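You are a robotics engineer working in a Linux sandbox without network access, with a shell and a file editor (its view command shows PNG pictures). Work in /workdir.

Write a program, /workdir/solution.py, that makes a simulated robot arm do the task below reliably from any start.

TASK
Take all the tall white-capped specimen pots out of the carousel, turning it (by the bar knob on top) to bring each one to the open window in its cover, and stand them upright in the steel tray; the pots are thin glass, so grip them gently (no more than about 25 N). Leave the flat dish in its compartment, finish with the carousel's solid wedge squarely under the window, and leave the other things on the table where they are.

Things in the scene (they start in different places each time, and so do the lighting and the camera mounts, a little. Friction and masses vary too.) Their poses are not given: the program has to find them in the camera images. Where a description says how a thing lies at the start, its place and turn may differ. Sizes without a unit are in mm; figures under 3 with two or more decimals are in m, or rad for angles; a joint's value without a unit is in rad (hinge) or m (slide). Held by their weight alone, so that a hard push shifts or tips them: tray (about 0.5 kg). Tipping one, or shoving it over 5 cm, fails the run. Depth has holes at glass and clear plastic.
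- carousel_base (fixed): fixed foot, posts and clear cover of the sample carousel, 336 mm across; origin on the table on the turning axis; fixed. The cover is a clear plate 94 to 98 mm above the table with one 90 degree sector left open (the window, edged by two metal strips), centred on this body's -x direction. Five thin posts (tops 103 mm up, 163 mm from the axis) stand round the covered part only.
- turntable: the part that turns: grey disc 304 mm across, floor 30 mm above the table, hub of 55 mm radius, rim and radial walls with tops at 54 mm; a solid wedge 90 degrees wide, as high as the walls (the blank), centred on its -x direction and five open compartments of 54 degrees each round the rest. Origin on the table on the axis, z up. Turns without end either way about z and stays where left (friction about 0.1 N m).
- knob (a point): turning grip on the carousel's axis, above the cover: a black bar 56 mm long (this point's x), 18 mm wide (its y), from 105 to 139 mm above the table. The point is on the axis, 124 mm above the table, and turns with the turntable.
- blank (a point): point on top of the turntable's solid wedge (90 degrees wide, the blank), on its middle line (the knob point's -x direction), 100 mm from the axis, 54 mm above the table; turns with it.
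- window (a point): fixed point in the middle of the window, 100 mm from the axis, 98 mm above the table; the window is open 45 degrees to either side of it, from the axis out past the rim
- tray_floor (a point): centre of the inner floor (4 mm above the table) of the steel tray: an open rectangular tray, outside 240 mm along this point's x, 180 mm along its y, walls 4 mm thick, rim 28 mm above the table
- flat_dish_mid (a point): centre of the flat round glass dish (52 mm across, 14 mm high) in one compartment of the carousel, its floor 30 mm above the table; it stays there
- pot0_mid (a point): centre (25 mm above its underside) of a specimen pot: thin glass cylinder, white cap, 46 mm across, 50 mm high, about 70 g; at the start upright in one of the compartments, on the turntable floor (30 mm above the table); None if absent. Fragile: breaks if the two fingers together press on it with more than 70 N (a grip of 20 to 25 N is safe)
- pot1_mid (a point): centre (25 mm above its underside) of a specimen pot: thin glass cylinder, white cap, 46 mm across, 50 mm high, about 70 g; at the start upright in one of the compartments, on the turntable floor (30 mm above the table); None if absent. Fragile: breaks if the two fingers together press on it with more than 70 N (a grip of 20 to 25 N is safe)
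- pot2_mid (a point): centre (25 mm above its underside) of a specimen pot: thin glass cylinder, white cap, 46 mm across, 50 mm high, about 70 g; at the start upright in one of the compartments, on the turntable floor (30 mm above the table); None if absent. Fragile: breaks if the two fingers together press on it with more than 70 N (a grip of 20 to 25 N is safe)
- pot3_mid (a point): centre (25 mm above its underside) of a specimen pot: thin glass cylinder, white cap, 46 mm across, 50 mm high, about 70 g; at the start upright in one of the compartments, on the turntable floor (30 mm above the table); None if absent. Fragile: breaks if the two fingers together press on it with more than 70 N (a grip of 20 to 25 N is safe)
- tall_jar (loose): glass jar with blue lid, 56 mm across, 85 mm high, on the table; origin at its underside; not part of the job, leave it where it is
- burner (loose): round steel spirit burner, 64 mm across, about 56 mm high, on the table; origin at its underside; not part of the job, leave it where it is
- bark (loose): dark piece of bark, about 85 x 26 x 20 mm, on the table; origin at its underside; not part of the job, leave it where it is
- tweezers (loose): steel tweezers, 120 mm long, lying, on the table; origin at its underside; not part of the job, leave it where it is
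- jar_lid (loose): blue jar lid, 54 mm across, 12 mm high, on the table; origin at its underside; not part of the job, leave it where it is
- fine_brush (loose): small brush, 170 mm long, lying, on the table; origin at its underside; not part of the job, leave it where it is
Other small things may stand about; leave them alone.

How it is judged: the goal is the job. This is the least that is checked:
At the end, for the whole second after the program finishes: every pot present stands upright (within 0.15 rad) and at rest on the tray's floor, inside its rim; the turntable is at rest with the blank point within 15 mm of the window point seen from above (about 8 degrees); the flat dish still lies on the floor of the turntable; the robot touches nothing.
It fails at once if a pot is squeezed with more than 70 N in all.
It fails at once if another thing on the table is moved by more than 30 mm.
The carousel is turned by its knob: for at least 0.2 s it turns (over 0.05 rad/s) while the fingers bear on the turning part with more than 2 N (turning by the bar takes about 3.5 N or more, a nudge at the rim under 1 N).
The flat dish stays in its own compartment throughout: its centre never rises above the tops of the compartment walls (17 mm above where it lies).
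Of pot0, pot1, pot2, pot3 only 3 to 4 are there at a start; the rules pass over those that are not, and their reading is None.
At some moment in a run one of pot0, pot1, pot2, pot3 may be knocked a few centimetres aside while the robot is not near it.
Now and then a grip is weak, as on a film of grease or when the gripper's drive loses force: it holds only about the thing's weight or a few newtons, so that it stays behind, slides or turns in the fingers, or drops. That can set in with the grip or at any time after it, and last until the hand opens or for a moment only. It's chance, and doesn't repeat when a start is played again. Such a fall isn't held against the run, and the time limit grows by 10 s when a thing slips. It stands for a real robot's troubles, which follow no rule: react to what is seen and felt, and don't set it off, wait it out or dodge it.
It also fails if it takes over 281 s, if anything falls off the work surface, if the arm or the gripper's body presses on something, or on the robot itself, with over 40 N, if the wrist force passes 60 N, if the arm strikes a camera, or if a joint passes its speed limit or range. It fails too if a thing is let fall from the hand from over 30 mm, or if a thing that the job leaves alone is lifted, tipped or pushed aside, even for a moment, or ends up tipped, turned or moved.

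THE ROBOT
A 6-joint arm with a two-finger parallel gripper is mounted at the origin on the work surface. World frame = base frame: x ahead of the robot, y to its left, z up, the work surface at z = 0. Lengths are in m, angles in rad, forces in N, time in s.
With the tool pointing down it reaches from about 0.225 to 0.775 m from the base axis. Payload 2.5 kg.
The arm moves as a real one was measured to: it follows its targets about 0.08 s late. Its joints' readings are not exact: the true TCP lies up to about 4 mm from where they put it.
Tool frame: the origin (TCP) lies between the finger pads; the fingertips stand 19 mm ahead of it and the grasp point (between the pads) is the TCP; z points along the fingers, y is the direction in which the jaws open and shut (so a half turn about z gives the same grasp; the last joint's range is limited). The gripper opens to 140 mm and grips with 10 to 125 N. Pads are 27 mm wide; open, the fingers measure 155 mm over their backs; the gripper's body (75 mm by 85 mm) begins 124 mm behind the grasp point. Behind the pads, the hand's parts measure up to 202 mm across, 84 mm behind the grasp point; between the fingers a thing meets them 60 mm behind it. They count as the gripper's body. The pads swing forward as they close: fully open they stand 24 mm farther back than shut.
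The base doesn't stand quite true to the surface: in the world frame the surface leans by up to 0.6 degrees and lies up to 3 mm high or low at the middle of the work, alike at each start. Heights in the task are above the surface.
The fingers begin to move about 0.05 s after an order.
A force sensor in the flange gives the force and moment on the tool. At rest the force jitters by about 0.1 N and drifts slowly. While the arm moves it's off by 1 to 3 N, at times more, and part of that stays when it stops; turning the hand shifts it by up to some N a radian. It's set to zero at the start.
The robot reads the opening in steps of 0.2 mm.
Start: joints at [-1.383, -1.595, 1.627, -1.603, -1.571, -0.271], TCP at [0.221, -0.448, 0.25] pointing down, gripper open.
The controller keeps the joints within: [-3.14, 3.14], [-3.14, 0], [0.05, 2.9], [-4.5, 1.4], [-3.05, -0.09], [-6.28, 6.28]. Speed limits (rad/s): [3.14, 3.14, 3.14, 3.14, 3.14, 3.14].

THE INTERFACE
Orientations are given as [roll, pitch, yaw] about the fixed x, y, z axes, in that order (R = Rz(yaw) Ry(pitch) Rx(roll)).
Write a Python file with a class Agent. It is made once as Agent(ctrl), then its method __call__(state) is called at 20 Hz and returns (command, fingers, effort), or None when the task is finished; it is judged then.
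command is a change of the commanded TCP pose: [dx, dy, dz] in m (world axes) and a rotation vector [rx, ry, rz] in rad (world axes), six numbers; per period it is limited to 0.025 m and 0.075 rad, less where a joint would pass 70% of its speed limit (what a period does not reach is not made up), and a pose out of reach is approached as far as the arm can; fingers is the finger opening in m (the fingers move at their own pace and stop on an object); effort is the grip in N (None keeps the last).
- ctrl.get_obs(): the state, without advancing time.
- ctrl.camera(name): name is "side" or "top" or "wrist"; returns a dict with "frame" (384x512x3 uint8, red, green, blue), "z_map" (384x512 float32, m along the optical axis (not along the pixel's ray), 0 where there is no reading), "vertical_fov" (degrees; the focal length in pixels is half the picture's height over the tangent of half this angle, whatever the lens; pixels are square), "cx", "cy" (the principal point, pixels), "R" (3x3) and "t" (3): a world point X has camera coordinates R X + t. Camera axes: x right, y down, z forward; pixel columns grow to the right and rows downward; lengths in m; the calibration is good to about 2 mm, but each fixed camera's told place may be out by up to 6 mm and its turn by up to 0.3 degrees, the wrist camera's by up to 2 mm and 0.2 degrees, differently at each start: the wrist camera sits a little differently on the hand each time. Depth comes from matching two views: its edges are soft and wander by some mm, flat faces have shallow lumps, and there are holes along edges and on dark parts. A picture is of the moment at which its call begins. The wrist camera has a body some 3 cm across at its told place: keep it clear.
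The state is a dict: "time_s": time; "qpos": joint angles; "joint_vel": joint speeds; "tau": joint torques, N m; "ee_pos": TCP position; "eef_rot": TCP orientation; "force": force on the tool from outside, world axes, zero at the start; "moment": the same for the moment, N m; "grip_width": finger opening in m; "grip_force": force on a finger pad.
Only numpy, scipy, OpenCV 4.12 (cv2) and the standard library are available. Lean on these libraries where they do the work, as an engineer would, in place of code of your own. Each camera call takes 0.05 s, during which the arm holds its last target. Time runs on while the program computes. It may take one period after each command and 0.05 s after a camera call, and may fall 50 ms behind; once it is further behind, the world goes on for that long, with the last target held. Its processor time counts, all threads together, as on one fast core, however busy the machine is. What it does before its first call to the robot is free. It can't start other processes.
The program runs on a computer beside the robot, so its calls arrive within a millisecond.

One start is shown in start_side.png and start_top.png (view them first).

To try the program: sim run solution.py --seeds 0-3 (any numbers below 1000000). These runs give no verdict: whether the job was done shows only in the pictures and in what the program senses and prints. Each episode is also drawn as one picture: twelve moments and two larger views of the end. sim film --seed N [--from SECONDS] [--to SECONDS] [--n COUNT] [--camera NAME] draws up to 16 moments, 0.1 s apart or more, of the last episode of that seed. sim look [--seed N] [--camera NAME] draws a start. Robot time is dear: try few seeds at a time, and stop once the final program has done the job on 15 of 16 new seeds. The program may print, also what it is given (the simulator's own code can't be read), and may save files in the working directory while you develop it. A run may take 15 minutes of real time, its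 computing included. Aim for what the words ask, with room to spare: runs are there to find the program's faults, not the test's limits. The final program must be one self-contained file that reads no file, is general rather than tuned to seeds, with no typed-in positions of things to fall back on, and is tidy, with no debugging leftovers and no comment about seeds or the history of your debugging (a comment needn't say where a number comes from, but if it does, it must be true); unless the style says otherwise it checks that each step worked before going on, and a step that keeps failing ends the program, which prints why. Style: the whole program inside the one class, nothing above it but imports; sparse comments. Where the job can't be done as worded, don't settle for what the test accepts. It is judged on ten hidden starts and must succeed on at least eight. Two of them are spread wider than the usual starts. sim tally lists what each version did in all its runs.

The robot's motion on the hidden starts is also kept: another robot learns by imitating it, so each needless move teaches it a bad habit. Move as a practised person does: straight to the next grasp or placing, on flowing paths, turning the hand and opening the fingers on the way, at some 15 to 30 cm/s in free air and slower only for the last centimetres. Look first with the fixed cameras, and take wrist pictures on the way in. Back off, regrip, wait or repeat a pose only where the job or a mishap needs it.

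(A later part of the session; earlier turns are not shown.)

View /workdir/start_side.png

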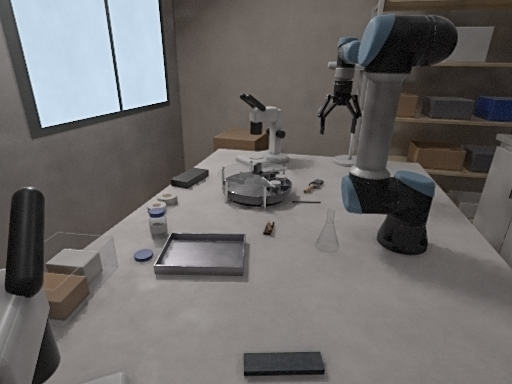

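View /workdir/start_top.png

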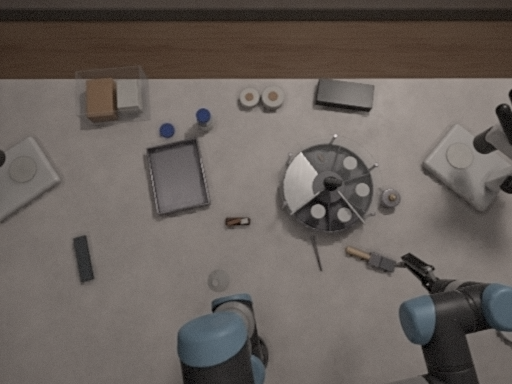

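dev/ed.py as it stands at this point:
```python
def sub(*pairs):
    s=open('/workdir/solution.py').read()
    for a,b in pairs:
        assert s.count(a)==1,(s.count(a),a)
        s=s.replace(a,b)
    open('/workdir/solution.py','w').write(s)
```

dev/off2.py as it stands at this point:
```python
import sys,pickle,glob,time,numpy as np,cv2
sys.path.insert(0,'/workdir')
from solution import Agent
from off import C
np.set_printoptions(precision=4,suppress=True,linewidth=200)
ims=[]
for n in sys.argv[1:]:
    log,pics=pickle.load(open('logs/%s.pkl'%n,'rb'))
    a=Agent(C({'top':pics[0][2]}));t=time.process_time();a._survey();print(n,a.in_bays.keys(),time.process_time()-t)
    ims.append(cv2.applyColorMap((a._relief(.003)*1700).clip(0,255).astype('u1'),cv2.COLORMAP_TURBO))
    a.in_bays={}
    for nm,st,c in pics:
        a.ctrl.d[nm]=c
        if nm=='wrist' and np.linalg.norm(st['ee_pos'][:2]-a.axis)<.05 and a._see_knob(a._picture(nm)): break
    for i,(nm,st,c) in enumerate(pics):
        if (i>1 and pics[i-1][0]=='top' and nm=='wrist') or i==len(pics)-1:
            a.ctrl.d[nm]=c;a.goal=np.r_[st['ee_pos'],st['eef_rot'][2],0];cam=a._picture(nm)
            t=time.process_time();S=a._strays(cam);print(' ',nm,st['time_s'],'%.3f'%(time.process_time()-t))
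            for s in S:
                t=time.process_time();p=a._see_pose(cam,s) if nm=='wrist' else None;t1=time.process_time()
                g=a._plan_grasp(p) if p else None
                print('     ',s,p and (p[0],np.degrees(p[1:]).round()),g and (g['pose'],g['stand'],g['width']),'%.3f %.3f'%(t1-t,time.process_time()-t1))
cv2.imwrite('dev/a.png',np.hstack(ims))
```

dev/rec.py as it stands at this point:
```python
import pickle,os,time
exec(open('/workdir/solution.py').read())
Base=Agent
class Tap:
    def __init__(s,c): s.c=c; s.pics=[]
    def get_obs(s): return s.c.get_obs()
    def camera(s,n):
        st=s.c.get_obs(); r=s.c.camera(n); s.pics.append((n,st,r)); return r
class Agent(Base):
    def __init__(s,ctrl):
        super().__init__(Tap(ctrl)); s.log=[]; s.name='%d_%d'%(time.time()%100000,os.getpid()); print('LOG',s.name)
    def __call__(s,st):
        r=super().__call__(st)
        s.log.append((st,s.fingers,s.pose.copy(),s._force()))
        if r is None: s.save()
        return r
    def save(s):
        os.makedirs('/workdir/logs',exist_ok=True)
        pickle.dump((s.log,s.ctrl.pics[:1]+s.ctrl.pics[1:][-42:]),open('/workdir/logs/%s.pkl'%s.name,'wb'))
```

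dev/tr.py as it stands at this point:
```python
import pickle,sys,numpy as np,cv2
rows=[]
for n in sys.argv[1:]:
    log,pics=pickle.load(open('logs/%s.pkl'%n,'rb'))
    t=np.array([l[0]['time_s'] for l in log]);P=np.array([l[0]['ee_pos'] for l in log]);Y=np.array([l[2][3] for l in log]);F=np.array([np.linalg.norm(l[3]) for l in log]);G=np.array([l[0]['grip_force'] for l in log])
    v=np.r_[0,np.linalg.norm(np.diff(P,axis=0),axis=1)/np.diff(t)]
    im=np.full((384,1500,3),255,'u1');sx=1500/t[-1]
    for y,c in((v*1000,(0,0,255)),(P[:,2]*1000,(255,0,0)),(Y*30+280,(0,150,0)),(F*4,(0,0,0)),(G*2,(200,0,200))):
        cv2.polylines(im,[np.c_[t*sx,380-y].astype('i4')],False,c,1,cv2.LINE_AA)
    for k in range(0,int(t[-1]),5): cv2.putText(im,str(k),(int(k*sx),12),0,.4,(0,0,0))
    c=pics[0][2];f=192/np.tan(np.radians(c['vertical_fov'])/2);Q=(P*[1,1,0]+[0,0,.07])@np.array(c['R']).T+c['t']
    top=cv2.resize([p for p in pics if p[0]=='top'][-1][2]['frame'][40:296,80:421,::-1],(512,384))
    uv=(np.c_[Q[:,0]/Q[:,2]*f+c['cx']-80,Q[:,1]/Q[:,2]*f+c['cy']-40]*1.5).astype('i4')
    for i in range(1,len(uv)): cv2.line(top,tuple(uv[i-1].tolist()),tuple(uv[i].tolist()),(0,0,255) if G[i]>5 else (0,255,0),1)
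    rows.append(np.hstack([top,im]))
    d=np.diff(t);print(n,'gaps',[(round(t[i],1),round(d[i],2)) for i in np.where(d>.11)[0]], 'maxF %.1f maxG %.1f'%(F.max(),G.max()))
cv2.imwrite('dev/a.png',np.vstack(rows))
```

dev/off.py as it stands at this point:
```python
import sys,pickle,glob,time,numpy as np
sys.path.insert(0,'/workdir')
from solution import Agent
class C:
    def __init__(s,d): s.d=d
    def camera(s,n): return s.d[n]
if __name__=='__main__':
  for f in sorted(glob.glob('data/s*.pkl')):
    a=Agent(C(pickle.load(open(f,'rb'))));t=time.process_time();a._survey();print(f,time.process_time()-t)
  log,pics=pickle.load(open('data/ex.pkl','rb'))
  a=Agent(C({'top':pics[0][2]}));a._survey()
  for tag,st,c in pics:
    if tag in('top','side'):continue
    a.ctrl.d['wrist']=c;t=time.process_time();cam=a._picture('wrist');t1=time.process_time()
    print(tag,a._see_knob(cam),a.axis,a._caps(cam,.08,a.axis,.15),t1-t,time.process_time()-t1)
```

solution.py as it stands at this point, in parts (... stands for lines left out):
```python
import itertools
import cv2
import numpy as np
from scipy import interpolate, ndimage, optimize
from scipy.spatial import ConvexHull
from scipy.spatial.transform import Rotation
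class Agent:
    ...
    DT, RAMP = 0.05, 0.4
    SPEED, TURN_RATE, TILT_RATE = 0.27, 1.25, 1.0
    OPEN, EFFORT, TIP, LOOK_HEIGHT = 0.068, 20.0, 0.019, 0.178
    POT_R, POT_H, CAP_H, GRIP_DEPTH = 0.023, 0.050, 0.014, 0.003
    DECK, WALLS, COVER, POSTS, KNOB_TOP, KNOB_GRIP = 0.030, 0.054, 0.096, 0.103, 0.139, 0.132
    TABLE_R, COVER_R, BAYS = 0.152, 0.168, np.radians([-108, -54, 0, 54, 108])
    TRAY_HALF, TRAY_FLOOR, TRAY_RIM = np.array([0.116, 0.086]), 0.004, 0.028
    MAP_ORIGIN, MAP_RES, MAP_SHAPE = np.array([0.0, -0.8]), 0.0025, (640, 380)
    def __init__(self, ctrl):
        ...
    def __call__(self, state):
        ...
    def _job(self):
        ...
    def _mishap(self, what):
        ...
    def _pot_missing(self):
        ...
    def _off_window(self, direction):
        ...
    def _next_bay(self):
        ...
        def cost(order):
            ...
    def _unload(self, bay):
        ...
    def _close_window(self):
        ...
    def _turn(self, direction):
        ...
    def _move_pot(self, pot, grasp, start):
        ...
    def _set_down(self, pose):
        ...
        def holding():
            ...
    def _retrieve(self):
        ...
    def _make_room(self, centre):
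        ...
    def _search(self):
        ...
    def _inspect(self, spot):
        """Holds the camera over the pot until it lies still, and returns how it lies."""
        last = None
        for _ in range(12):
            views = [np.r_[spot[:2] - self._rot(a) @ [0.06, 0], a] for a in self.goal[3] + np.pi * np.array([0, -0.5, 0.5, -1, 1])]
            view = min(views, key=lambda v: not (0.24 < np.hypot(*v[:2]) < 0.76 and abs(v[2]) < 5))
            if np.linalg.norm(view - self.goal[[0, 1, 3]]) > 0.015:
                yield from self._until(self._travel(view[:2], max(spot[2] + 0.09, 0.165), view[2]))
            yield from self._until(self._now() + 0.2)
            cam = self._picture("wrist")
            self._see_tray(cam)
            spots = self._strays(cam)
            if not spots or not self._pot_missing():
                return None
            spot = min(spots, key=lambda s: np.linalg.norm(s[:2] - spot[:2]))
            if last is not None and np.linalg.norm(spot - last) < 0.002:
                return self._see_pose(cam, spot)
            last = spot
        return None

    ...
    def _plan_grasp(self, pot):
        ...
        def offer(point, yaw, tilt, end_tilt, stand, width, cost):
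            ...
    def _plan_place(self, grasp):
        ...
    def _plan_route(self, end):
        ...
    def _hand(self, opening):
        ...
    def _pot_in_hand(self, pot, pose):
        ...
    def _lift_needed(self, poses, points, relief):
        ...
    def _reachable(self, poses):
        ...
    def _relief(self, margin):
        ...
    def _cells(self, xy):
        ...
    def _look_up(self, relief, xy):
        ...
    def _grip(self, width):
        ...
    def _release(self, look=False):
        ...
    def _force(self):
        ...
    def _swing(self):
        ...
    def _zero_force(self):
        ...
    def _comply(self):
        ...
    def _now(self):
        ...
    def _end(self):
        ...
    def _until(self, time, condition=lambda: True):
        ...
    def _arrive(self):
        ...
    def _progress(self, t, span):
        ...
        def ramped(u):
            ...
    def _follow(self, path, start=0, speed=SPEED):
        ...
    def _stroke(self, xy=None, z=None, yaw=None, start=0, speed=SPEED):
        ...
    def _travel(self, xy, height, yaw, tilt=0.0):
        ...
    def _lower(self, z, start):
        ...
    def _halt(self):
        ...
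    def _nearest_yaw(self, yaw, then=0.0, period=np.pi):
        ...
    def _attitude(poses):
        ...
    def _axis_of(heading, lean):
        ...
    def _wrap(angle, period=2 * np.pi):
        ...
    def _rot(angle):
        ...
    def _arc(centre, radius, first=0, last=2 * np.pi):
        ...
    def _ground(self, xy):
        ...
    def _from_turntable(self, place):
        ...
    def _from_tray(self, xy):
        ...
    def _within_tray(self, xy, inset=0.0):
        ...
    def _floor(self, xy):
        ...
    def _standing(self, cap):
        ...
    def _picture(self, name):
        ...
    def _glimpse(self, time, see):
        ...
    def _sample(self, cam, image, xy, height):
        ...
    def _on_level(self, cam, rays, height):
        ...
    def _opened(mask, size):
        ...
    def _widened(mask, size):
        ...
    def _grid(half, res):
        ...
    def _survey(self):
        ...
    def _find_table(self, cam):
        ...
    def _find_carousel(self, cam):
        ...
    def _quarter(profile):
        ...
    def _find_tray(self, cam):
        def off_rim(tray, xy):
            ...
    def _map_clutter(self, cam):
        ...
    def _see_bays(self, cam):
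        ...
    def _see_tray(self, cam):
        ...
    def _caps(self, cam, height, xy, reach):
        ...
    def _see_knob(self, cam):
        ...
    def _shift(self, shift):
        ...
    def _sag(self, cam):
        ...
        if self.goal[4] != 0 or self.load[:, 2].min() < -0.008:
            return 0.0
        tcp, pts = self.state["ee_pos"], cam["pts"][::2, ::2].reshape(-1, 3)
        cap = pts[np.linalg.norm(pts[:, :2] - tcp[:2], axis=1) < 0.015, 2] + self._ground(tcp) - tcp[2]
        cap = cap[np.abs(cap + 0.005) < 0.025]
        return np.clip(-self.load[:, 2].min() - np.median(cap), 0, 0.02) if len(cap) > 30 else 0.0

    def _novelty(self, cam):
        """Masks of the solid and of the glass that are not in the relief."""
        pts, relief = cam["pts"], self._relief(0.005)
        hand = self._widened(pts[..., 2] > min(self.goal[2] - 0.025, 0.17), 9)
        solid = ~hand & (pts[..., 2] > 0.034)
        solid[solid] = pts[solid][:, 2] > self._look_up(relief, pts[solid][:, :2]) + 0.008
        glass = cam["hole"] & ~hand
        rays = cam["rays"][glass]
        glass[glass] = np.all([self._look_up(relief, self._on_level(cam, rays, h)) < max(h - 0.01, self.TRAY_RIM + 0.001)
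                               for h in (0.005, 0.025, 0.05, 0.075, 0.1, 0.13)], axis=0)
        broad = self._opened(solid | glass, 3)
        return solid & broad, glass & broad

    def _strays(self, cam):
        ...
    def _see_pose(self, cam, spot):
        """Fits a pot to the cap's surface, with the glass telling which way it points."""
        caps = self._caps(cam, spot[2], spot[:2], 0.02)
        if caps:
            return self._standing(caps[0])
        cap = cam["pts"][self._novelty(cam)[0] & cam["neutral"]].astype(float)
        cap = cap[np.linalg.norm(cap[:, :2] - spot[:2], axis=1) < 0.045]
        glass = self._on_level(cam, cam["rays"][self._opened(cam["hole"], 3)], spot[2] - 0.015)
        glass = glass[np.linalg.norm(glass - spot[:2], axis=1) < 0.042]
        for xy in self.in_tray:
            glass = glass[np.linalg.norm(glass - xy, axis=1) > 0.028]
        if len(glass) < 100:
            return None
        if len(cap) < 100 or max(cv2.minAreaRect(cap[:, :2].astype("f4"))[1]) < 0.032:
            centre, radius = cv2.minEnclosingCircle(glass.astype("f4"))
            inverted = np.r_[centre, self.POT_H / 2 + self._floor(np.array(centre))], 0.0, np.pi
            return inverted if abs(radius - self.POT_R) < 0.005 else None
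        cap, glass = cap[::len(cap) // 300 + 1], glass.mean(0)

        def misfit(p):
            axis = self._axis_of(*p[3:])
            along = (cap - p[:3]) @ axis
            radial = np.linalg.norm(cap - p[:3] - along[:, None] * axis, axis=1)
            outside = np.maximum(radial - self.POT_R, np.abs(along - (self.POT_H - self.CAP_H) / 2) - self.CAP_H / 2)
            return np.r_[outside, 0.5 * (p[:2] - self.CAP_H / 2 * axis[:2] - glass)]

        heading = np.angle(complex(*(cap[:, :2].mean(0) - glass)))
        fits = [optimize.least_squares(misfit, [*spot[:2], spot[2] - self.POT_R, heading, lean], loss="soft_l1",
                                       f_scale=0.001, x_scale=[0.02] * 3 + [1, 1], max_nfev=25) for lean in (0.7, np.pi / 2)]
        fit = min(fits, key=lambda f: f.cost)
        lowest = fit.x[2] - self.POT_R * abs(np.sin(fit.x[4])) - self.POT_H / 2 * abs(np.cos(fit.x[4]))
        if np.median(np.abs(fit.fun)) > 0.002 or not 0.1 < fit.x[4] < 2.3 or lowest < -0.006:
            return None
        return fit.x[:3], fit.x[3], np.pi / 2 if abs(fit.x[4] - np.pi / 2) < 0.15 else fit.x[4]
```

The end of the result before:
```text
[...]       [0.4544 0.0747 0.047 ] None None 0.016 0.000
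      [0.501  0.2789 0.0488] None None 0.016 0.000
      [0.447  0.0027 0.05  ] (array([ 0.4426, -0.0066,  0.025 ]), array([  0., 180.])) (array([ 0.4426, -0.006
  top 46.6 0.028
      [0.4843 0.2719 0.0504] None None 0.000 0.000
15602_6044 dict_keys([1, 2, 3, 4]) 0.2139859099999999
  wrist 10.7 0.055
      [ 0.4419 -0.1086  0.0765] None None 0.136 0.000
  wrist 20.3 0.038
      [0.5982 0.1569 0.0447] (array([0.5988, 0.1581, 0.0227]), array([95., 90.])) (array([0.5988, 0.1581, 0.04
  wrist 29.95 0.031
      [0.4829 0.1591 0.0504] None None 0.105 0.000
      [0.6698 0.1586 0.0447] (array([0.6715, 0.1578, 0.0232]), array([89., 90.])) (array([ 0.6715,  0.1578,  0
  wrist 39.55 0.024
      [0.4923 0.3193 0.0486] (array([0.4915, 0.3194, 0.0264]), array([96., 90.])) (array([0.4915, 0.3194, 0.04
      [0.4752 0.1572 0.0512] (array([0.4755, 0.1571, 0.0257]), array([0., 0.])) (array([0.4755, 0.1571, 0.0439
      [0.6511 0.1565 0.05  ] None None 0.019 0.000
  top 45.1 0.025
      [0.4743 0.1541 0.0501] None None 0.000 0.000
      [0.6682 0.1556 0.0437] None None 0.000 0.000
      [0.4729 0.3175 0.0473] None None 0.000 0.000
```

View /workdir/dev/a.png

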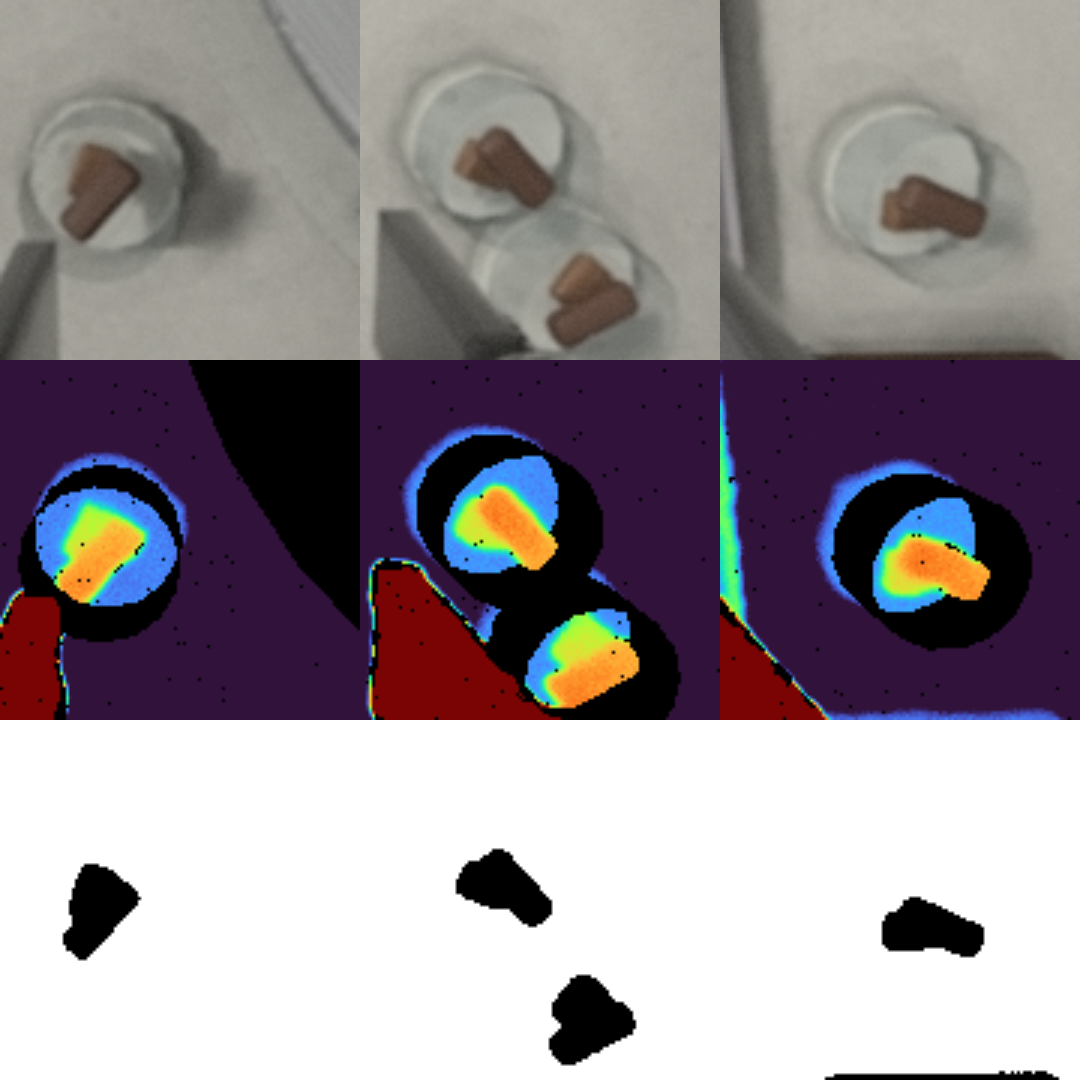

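```bash
cd /workdir; cat > dev/e6.py <<'E'
from ed import sub
s=open('/workdir/solution.py').read()
a=s.index('        cap = cam["pts"][self._novelty(cam)[0]'); b=s.index("        if len(glass) < 100:")
sub((s[a:b],'''        solid, glass = self._novelty(cam, self.WALLS if spot[2] > self.WALLS + 0.01 else self.TRAY_RIM)
        cap = cam["pts"][solid & cam["neutral"]].astype(float)
        cap = cap[np.linalg.norm(cap[:, :2] - spot[:2], axis=1) < 0.045]
        glass = self._on_level(cam, cam["rays"][glass], spot[2] - 0.015)
        glass = glass[np.linalg.norm(glass - spot[:2], axis=1) < 0.042]
'''),
("def _novelty(self, cam):","def _novelty(self, cam, low=TRAY_RIM):"),
('"""Masks of the solid and of the glass that are not in the relief."""','"""Masks of the solid and of the glass that are not in the relief; glass counts only over low ground."""'),
("max(h - 0.01, self.TRAY_RIM + 0.001)","max(h - 0.01, low + 0.001)"),
("self._rot(a) @ [0.06, 0]","self._rot(a) @ [0.045, 0]"),
("abs(radius - self.POT_R) < 0.005","abs(radius - self.POT_R) < 0.007"),
)
E
python3 dev/e6.py; python3 dev/off2.py 15602_6042 15602_6044 | cut -c1-110; sim run dev/rec.py --seeds 16-23
```

```text
15602_6042 dict_keys([0, 1, 2, 3]) 0.250276932
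  wrist 7.7 0.072
      [ 0.3981 -0.1631  0.08  ] None None 0.067 0.000
      [ 0.3874 -0.2616  0.0745] (array([ 0.3761, -0.2475,  0.0513]), array([-54.,  90.])) (array([ 0.3761, -0.
  wrist 18.9 0.052
      [ 0.4281 -0.015   0.0465] (array([ 0.4332, -0.0171,  0.025 ]), array([  0., 180.])) (array([ 0.4332, -0.
      [ 0.4502 -0.0292  0.05  ] (array([ 0.4342, -0.0185,  0.025 ]), array([  0., 180.])) (array([ 0.4342, -0.
  wrist 30.35 0.017
      [ 0.4577 -0.0071  0.0471] None None 0.019 0.000
  wrist 40.3 0.021
      [0.4544 0.0747 0.047 ] (array([0.4537, 0.0735, 0.025 ]), array([  0., 180.])) (array([ 0.4537,  0.0735, 
      [0.501  0.2789 0.0488] None None 0.017 0.000
      [0.447  0.0027 0.05  ] (array([ 0.4426, -0.0066,  0.025 ]), array([  0., 180.])) (array([ 0.4426, -0.006
  top 46.6 0.032
      [0.4843 0.2719 0.0504] None None 0.000 0.000
15602_6044 dict_keys([1, 2, 3, 4]) 0.21456508200000002
  wrist 10.7 0.052
      [ 0.4419 -0.1086  0.0765] (array([ 0.4596, -0.1027,  0.053 ]), array([-177.,   90.])) None 0.118 0.009
  wrist 20.3 0.040
      [0.5982 0.1569 0.0447] (array([0.5988, 0.1581, 0.0227]), array([95., 90.])) (array([0.5988, 0.1581, 0.04
  wrist 29.95 0.030
      [0.4829 0.1591 0.0504] None None 0.093 0.000
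      [0.6698 0.1586 0.0447] (array([0.6711, 0.1579, 0.0232]), array([88., 90.])) (array([ 0.6711,  0.1579,  0
  wrist 39.55 0.023
      [0.4923 0.3193 0.0486] (array([0.4915, 0.3194, 0.0264]), array([96., 90.])) (array([0.4915, 0.3194, 0.04
      [0.4752 0.1572 0.0512] (array([0.4755, 0.1571, 0.0257]), array([0., 0.])) (array([0.4755, 0.1571, 0.0439
      [0.6511 0.1565 0.05  ] (array([0.6529, 0.1526, 0.025 ]), array([  0., 180.])) None 0.018 0.012
  top 45.1 0.034
      [0.4743 0.1541 0.0501] None None 0.000 0.000
      [0.6682 0.1556 0.0437] None None 0.000 0.000
      [0.4729 0.3175 0.0473] None None 0.000 0.000
seed 16: ran (33.2 s)
  peaks (forces smoothed over 0.04 s; joint_speed as a share of its limit): {'wrist_N': 9.66, 'joint_speed': 0.42}
  printed:
    LOG 17291_18557
    Done: 3 pots in the tray, blank -0.1 deg off
seed 17: ran (46.7 s)
  peaks (forces smoothed over 0.04 s; joint_speed as a share of its limit): {'wrist_N': 9.36, 'joint_speed': 0.44}
  printed:
    LOG 17291_18559
    Done: 4 pots in the tray, blank -0.1 deg off
seed 18: ran (45.5 s)
  peaks (forces smoothed over 0.04 s; joint_speed as a share of its limit): {'wrist_N': 7.99, 'joint_speed': 0.42}
  printed:
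    LOG 17291_18561
    Done: 4 pots in the tray, blank 1.0 deg off
seed 19: ran (36.6 s, 0.05 s of it while the program computed)
  peaks (forces smoothed over 0.04 s; joint_speed as a share of its limit): {'wrist_N': 7.96, 'joint_speed': 0.42}
  printed:
    LOG 17291_18562
    Done: 3 pots in the tray, blank -0.0 deg off
seed 20: ran (36.75 s)
  peaks (forces smoothed over 0.04 s; joint_speed as a share of its limit): {'wrist_N': 7.85, 'joint_speed': 0.46}
  printed:
    LOG 17392_23763
    Done: 3 pots in the tray, blank -0.1 deg off
seed 21: ran (38.15 s)
  peaks (forces smoothed over 0.04 s; joint_speed as a share of its limit): {'wrist_N': 6.75, 'joint_speed': 0.41}
  printed:
    LOG 17419_25010
    Done: 3 pots in the tray, blank -0.2 deg off
seed 22: ran (48.45 s, 0.05 s of it while the program computed)
  peaks (forces smoothed over 0.04 s; joint_speed as a share of its limit): {'wrist_N': 7.1, 'joint_speed': 0.46}
  printed:
    LOG 17433_25684
    Done: 4 pots in the tray, blank -0.1 deg off
seed 23: ran (36.2 s)
  peaks (forces smoothed over 0.04 s; joint_speed as a share of its limit): {'wrist_N': 11.44, 'joint_speed': 0.54}
  printed:
    LOG 17445_26167
    Done: 3 pots in the tray, blank -0.1 deg off
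seed 16 drawn, picture: /workdir/pics/film_34_16.png
seed 17 drawn, picture: /workdir/pics/film_34_17.png
seed 18 drawn, picture: /workdir/pics/film_34_18.png
seed 19 drawn, picture: /workdir/pics/film_34_19.png
seed 20 drawn, picture: /workdir/pics/film_34_20.png
seed 21 drawn, picture: /workdir/pics/film_34_21.png
seed 22 drawn, picture: /workdir/pics/film_34_22.png
seed 23 drawn, picture: /workdir/pics/film_34_23.png
8 run
```

```bash
cd /workdir; python3 dev/tr.py 17291_18557 17291_18562 17433_25684 17445_26167; cat > dev/ends.py <<'E'
import sys,cv2,numpy as np
ims=[]
for f in sys.argv[1:]:
    im=cv2.imread(f)[675:];im=np.hstack([cv2.resize(im[:,:600],(400,300)),im[60:360,660:1060]]);cv2.putText(im,f[-10:],(250,290),0,.6,(0,255,255),2);ims.append(im)
while len(ims)%2: ims.append(ims[0]*0)
cv2.imwrite('dev/b.png',np.vstack([np.hstack(ims[i:i+2]) for i in range(0,len(ims),2)]))
E
python3 dev/ends.py pics/film_34_*.png
python3 - <<'E'
import pickle,glob,numpy as np
for f in sorted(glob.glob('/workdir/logs/17[2-4]*')):
    log,_=pickle.load(open(f,'rb'))
    G=np.array([l[0]['grip_force'] for l in log]);W=np.array([l[0]['grip_width'] for l in log]);C=np.array([l[1] for l in log]);t=np.array([l[0]['time_s'] for l in log])
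    h=(C<.06);k=h&np.roll(h,9)&np.roll(h,5)&np.roll(h,-1)
    p=k&(C>.01)
    print(f[-15:],'pot F',G[p].min().round(1),G[(C<.06)&(C>.01)].max().round(1),'W',W[p].min(),W[p].max(),'knob',G[k&~p].min().round(1),G[k&~p].max().round(1),W[k&~p].max())
E
```

View /workdir/dev/a.png

View /workdir/dev/b.png

```text
17291_18557 gaps [] maxF 11.5 maxG 21.7
17291_18562 gaps [] maxF 8.2 maxG 25.0
17433_25684 gaps [(np.float64(0.0), np.float64(0.15))] maxF 9.1 maxG 22.8
17445_26167 gaps [] maxF 13.4 maxG 22.7
17291_18557.pkl pot F 19.8 20.0 W 0.04462 0.04462 knob 20.0 21.7 0.01725
17291_18559.pkl pot F 19.8 19.9 W 0.04462 0.04462 knob 19.9 23.3 0.01725
17291_18561.pkl pot F 15.5 19.9 W 0.04462 0.04485 knob 19.6 22.9 0.01725
17291_18562.pkl pot F 19.8 19.9 W 0.04462 0.04462 knob 19.4 25.0 0.01725
17392_23763.pkl pot F 19.8 19.9 W 0.04462 0.04462 knob 19.4 21.9 0.01725
17419_25010.pkl pot F 19.8 19.9 W 0.04462 0.04462 knob 19.8 21.3 0.01725
17433_25684.pkl pot F 19.8 19.9 W 0.04485 0.04485 knob 20.0 22.8 0.01725
17445_26167.pkl pot F 19.8 19.9 W 0.04462 0.04462 knob 20.4 22.7 0.01725
```

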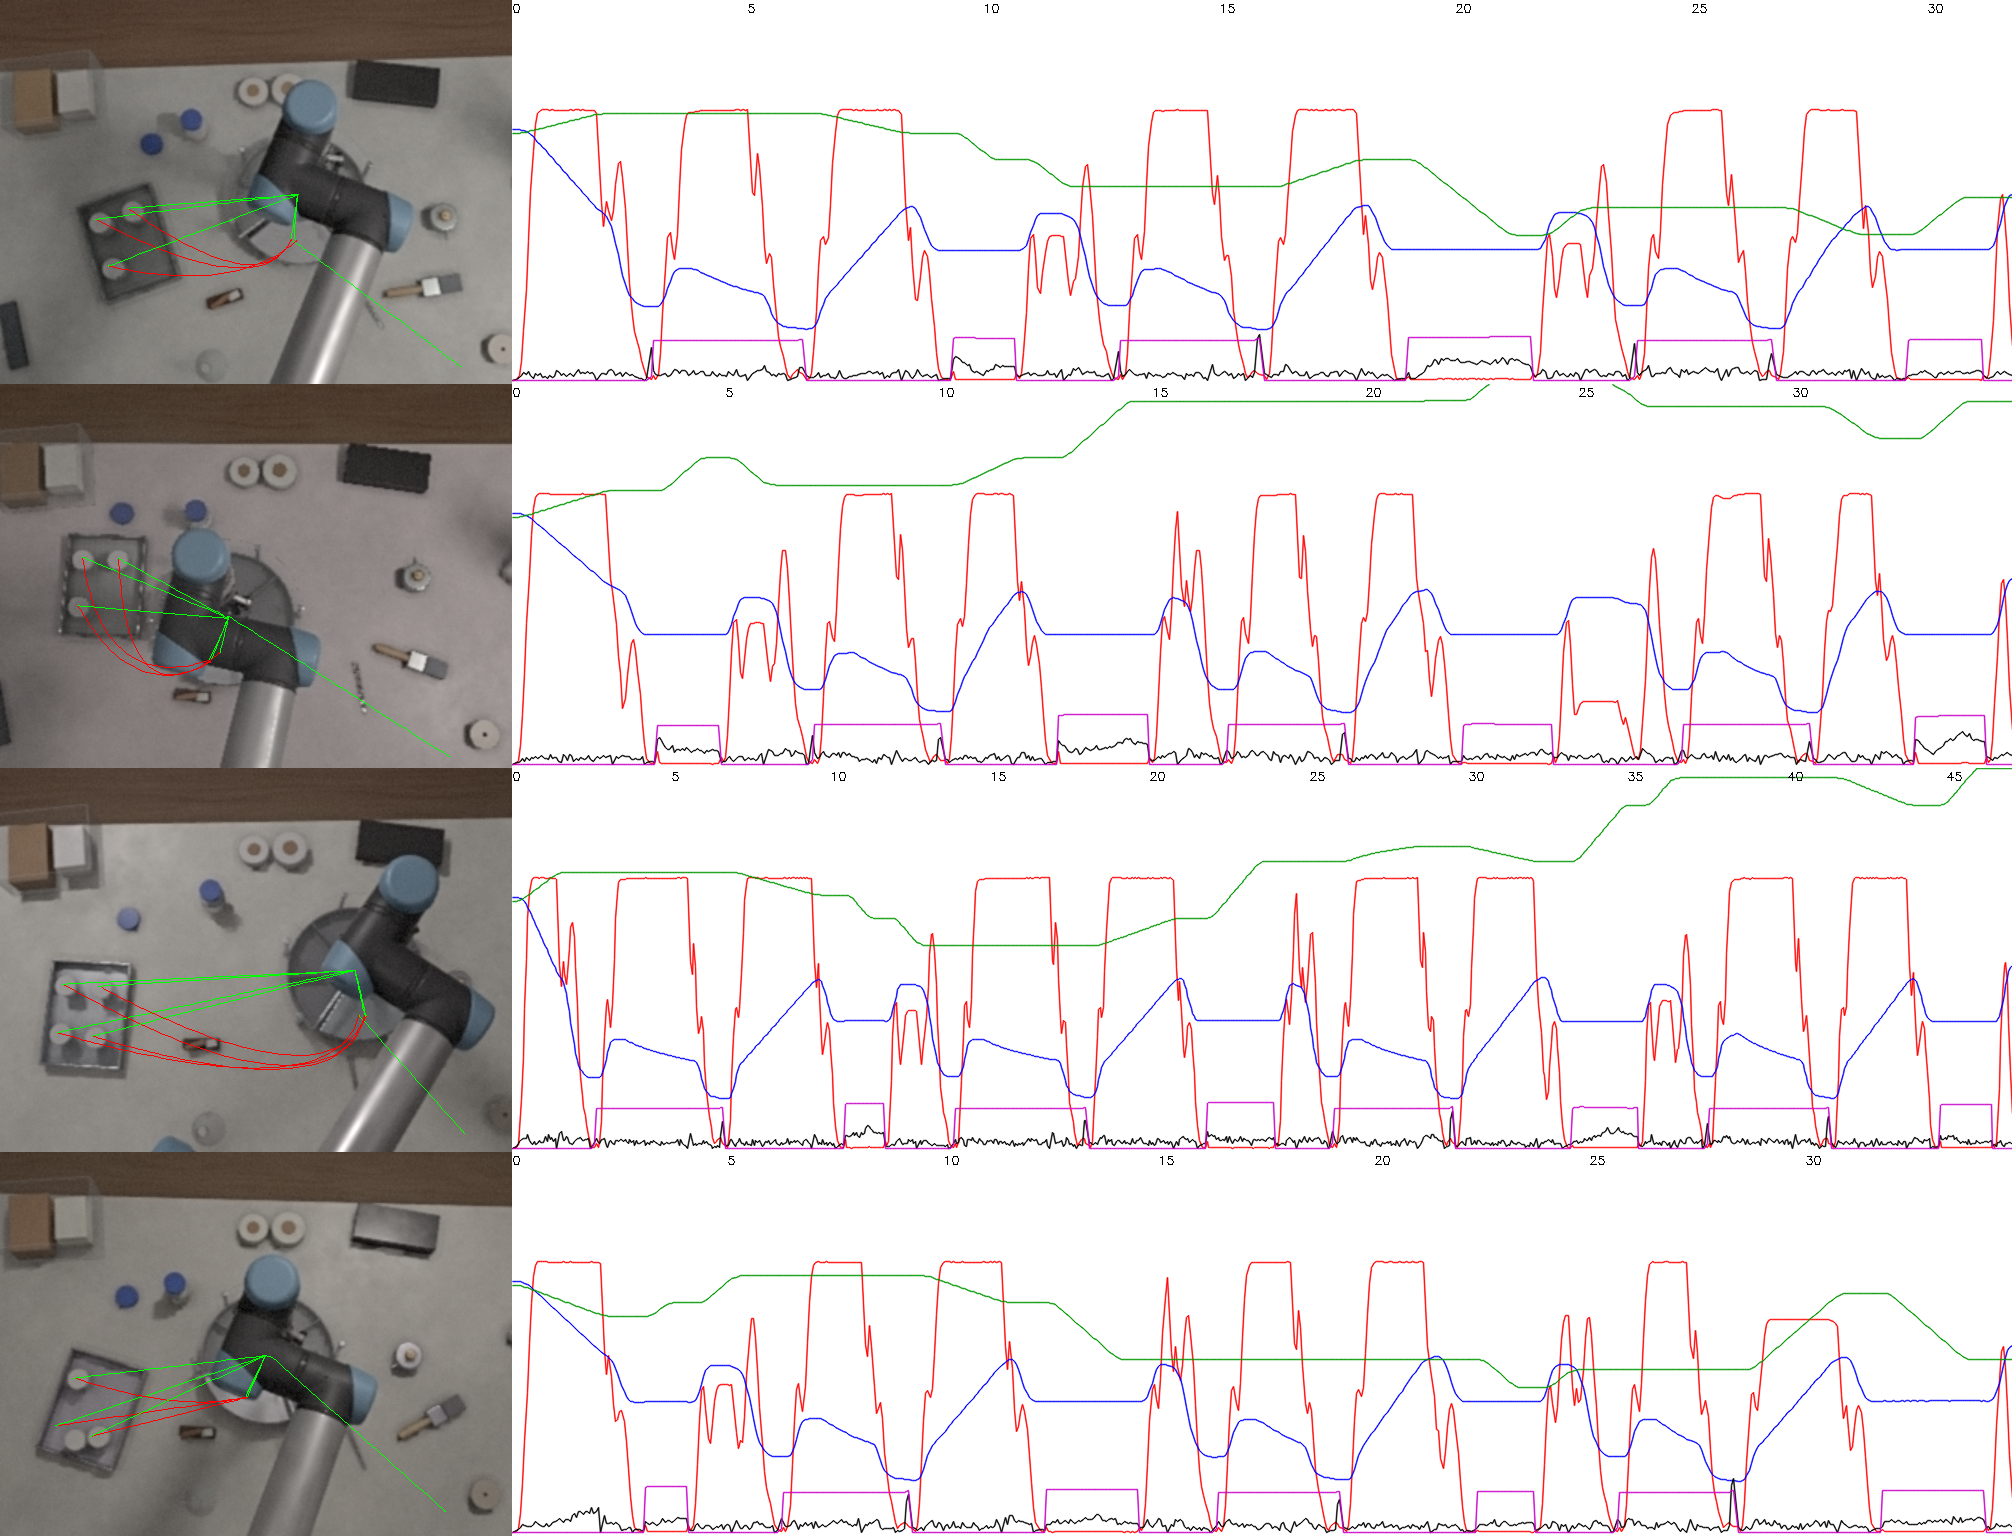

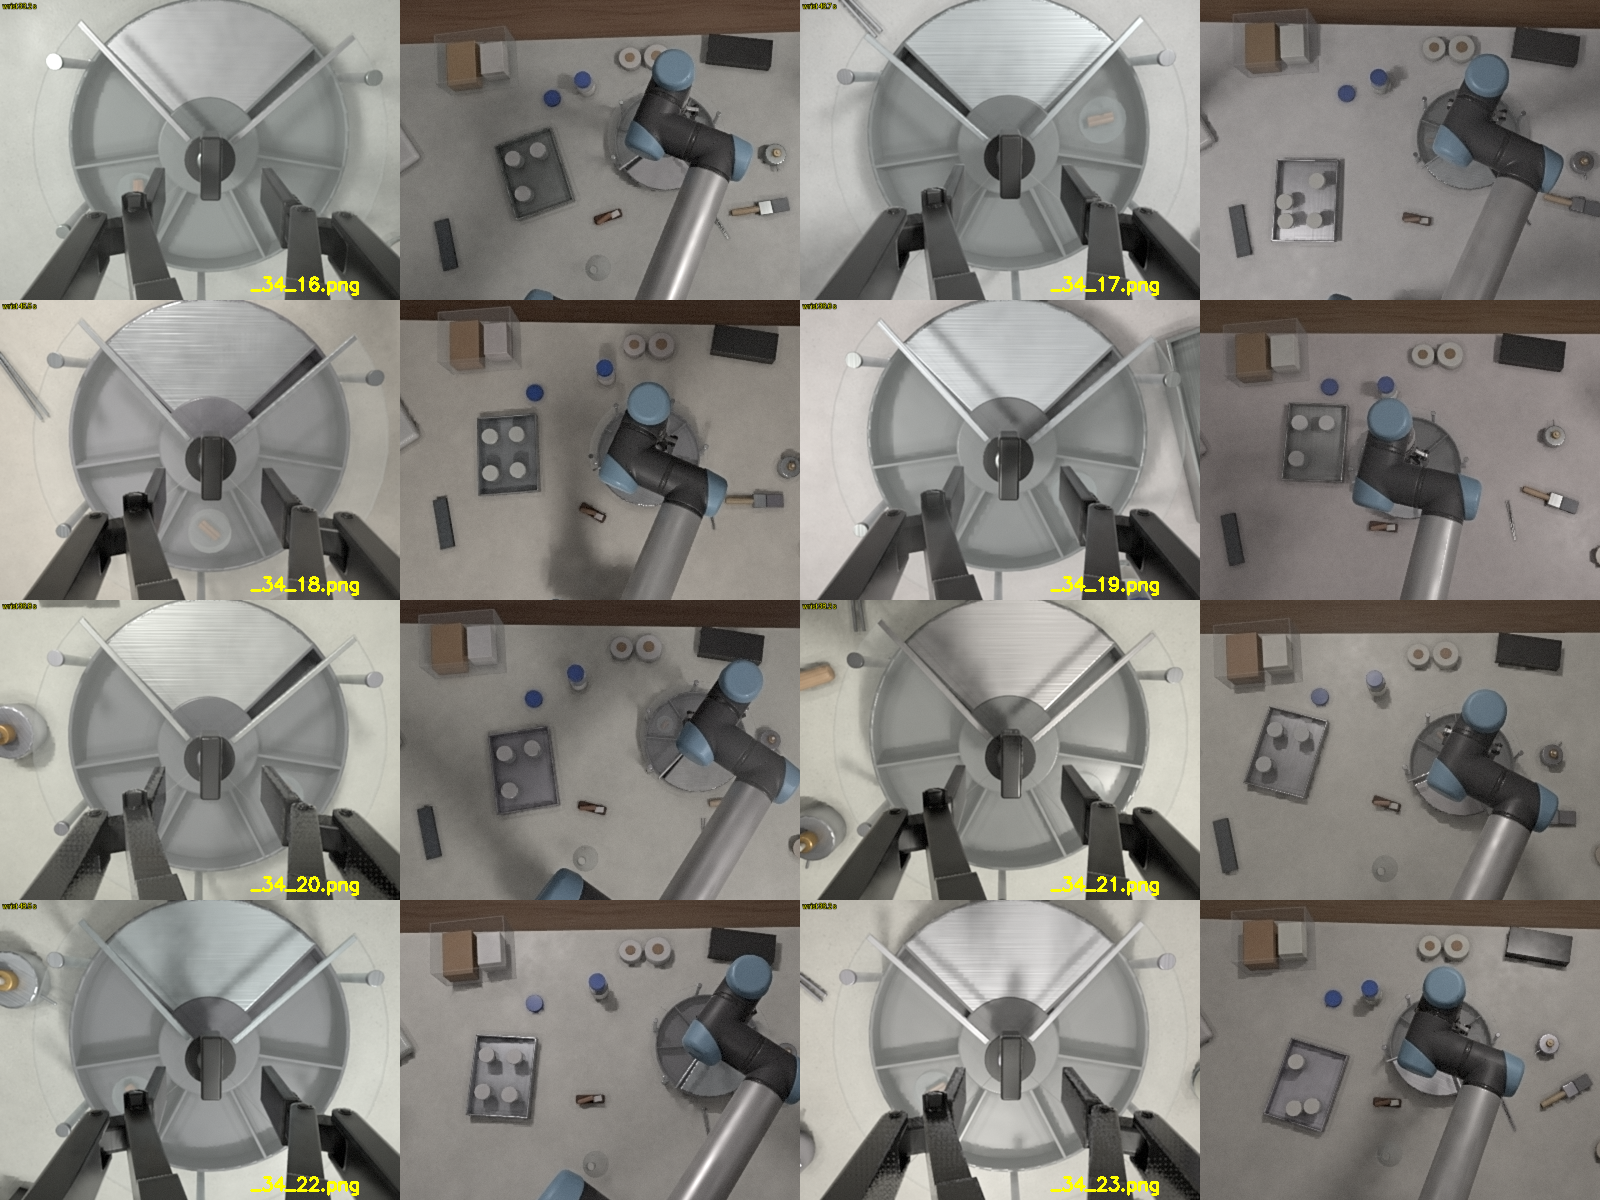

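```bash
cd /workdir; cat > dev/off4.py <<'E'
import sys,pickle,numpy as np,glob
sys.path.insert(0,'/workdir')
from solution import Agent
from off import C
for f in sorted(glob.glob('logs/17[2-4]*')):
    log,pics=pickle.load(open(f,'rb'))
    a=Agent(C({'top':pics[0][2]}));a._survey();print(f,np.degrees(a.window));w0=a.window
    for nm,st,c in pics:
        if nm!='wrist' or np.linalg.norm(st['ee_pos'][:2]-a.axis)>.07:continue
        a.ctrl.d[nm]=c;cam=a._picture(nm)
        if not a._see_knob(cam): print('   miss');continue
        p=cam['pts'][np.abs(cam['pts'][...,2]-.099)<.005];z=(p[:,0]-a.axis[0]+1j*(p[:,1]-a.axis[1]))*np.exp(-1j*w0)
        o=[]
        for s in(-1,1):
          for r0,r1 in((.05,.1),(.1,.155)):
            q=z*np.exp(-1j*s*np.pi/4);k=(abs(q)>r0)&(abs(q)<r1)&(abs(np.angle(q))<.15)
            o.append('%5.1f(%4d)'%(np.degrees(np.median(np.angle(q[k]))) if k.any() else 0,k.sum()))
        print('   %.1f'%st['time_s'],*o,'now %.1f'%np.degrees(a.window-w0))
E
python3 dev/off4.py
```

```text
logs/17291_18557.pkl 174.0
   8.2  -5.0( 399)  -4.0( 403)  -0.4( 537)  -1.3( 461) now 0.0
   17.9  -5.5( 397)  -4.1( 373)   0.1( 587)  -0.8(  93) now 0.0
   28.5  -4.6( 504)  -3.9( 612)   0.0(   0)  -1.8(  29) now 0.0
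   31.8  -5.2( 515)  -4.2( 613)  -0.1( 507)  -1.2( 640) now 0.0
logs/17291_18559.pkl 169.0
   1.9  -0.2(  87)   0.0(   0)   5.6( 469)   4.7( 556) now 0.0
   5.5  -1.8(  27)   0.0(   0)   5.7( 569)   4.8( 598) now 0.0
   12.6   0.7( 438)   1.8( 416)   5.8( 617)   4.9( 670) now 0.0
   15.7   0.3( 427)   1.6( 121)   5.6( 460)   4.7( 416) now 0.0
   miss
   22.6   0.7( 395)   2.2(  11)   0.0(   0)   0.0(   0) now 0.0
   25.9   0.6( 483)   1.8( 535)   6.0(  44)   3.7(  28) now 0.0
   miss
   32.4   0.7( 454)   1.8( 508)   5.8( 391)   4.8( 292) now 0.0
   42.0   1.1( 467)   2.1( 623)   4.9(  77)   5.0( 118) now 0.0
   45.3   1.5( 525)   2.2( 630)   5.8( 515)   4.9( 594) now 0.0
logs/17291_18561.pkl 159.0
   1.9  -4.7( 416)  -4.1( 386)  -0.9( 401)  -1.7( 372) now 0.0
   11.7  -5.1( 486)  -4.1( 584)  -0.2( 450)  -1.2(  81) now 0.0
   miss
   21.2  -5.6( 509)  -4.5( 644)   0.0(   0)  -1.5( 400) now 0.0
   25.2  -6.8( 215)  -4.9( 353)  -1.1( 547)  -1.9( 697) now 0.0
   31.2  -6.0( 497)  -4.9( 585)  -0.9( 644)   0.0(   0) now 0.0
   40.9  -5.2( 503)  -4.3( 623)   0.0(   0)  -1.9(  72) now 0.0
   44.1  -5.9( 462)  -4.7( 578)  -0.4( 539)  -1.5( 649) now 0.0
logs/17291_18562.pkl 158.0
   miss
   2.4  -6.2( 243)  -5.0(  95)  -0.8( 372)  -1.9( 383) now 0.0
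   11.8  -5.9( 276)  -4.7( 548)  -1.0( 403)   0.0(   0) now 0.0
   15.6  -5.1( 387)  -4.6( 685)  -0.5( 434)  -1.5( 693) now 0.0
   miss
   21.2  -5.4( 585)  -4.6( 676)  -0.3( 606)  -1.5( 714) now 0.0
   miss
   31.9  -5.3( 529)  -4.5( 644)   0.0(   0)  -1.7( 447) now 0.0
   35.1  -5.7( 510)  -4.7( 645)   0.0( 512)  -1.4( 620) now 0.0
logs/17392_23763.pkl 185.0
   1.6  -6.4( 340)  -5.6(  67)  -1.7( 452)  -2.3( 105) now 0.0
   4.2  -6.2( 457)  -5.2( 505)  -1.7( 503)  -2.4( 441) now 0.0
   miss
   11.6  -6.3( 274)  -4.9(  40)   0.0(   0)  -2.9(  28) now 0.0
   14.8  -6.0( 523)  -5.1( 570)  -0.9(  87)  -2.7( 283) now 0.0
   21.9  -5.9( 283)  -4.9( 494)  -0.8( 414)  -1.5(  88) now 0.0
   32.0  -5.8( 479)  -4.9( 608)   0.0(   0)  -2.4( 137) now 0.0
   35.4  -5.9( 489)  -5.1( 599)  -0.9( 539)  -1.9( 607) now 0.0
logs/17419_25010.pkl 159.0
   1.8  -4.9( 383)  -3.9( 433)   0.3( 353)  -0.8( 324) now 0.0
   4.4  -4.9( 510)  -4.0( 522)   0.5(  76)  -1.4( 201) now 0.0
   miss
   11.6  -4.9( 373)  -3.9( 522)   0.0( 395)  -0.9( 188) now 0.0
   22.1  -4.8( 508)  -3.9( 600)  -0.2(  80)   0.0(   0) now 0.0
   33.5  -4.3( 531)  -3.6( 541)   0.4( 503)   0.0(   0) now 0.0
   36.8  -4.6( 510)  -3.8( 601)  -0.3( 522)  -1.2( 632) now 0.0
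logs/17433_25684.pkl 192.00000000000003
   9.4  -5.8( 402)  -4.7( 425)  -0.7( 606)  -1.6( 415) now 0.0
   20.8  -5.7( 470)  -4.6( 512)  -0.4( 501)   0.0(   0) now 0.0
   24.6  -5.3( 496)  -4.7( 331)   0.1( 224)  -0.3(   8) now 0.0
   miss
   32.2  -5.8( 244)  -3.8(  17)   0.0(   0)  -1.9(  80) now 0.0
   43.8  -5.7( 486)  -4.6( 625)   0.0(   0)  -1.8( 222) now 0.0
   47.0  -5.9( 489)  -4.7( 625)  -0.5( 532)  -1.6( 617) now 0.0
logs/17445_26167.pkl 155.0
   2.0   0.1( 401)   0.9(  89)   4.9( 475)   4.1( 523) now 0.0
   11.3   0.3( 472)   1.2( 413)   4.8( 660)   4.1( 712) now 0.0
   15.2   0.4( 520)   1.4( 647)   5.1( 395)   4.3( 691) now 0.0
   miss
   21.3   0.2( 540)   1.3( 620)   5.4( 581)   4.4( 712) now 0.0
   24.5   0.6( 556)   1.4( 677)   6.4( 250)   4.8( 387) now 0.0
   30.8   0.5( 431)   1.4( 390)   5.4( 530)   4.4( 600) now 0.0
   34.8   0.2( 495)   1.2( 587)   5.7( 502)   4.6( 606) now 0.0
```

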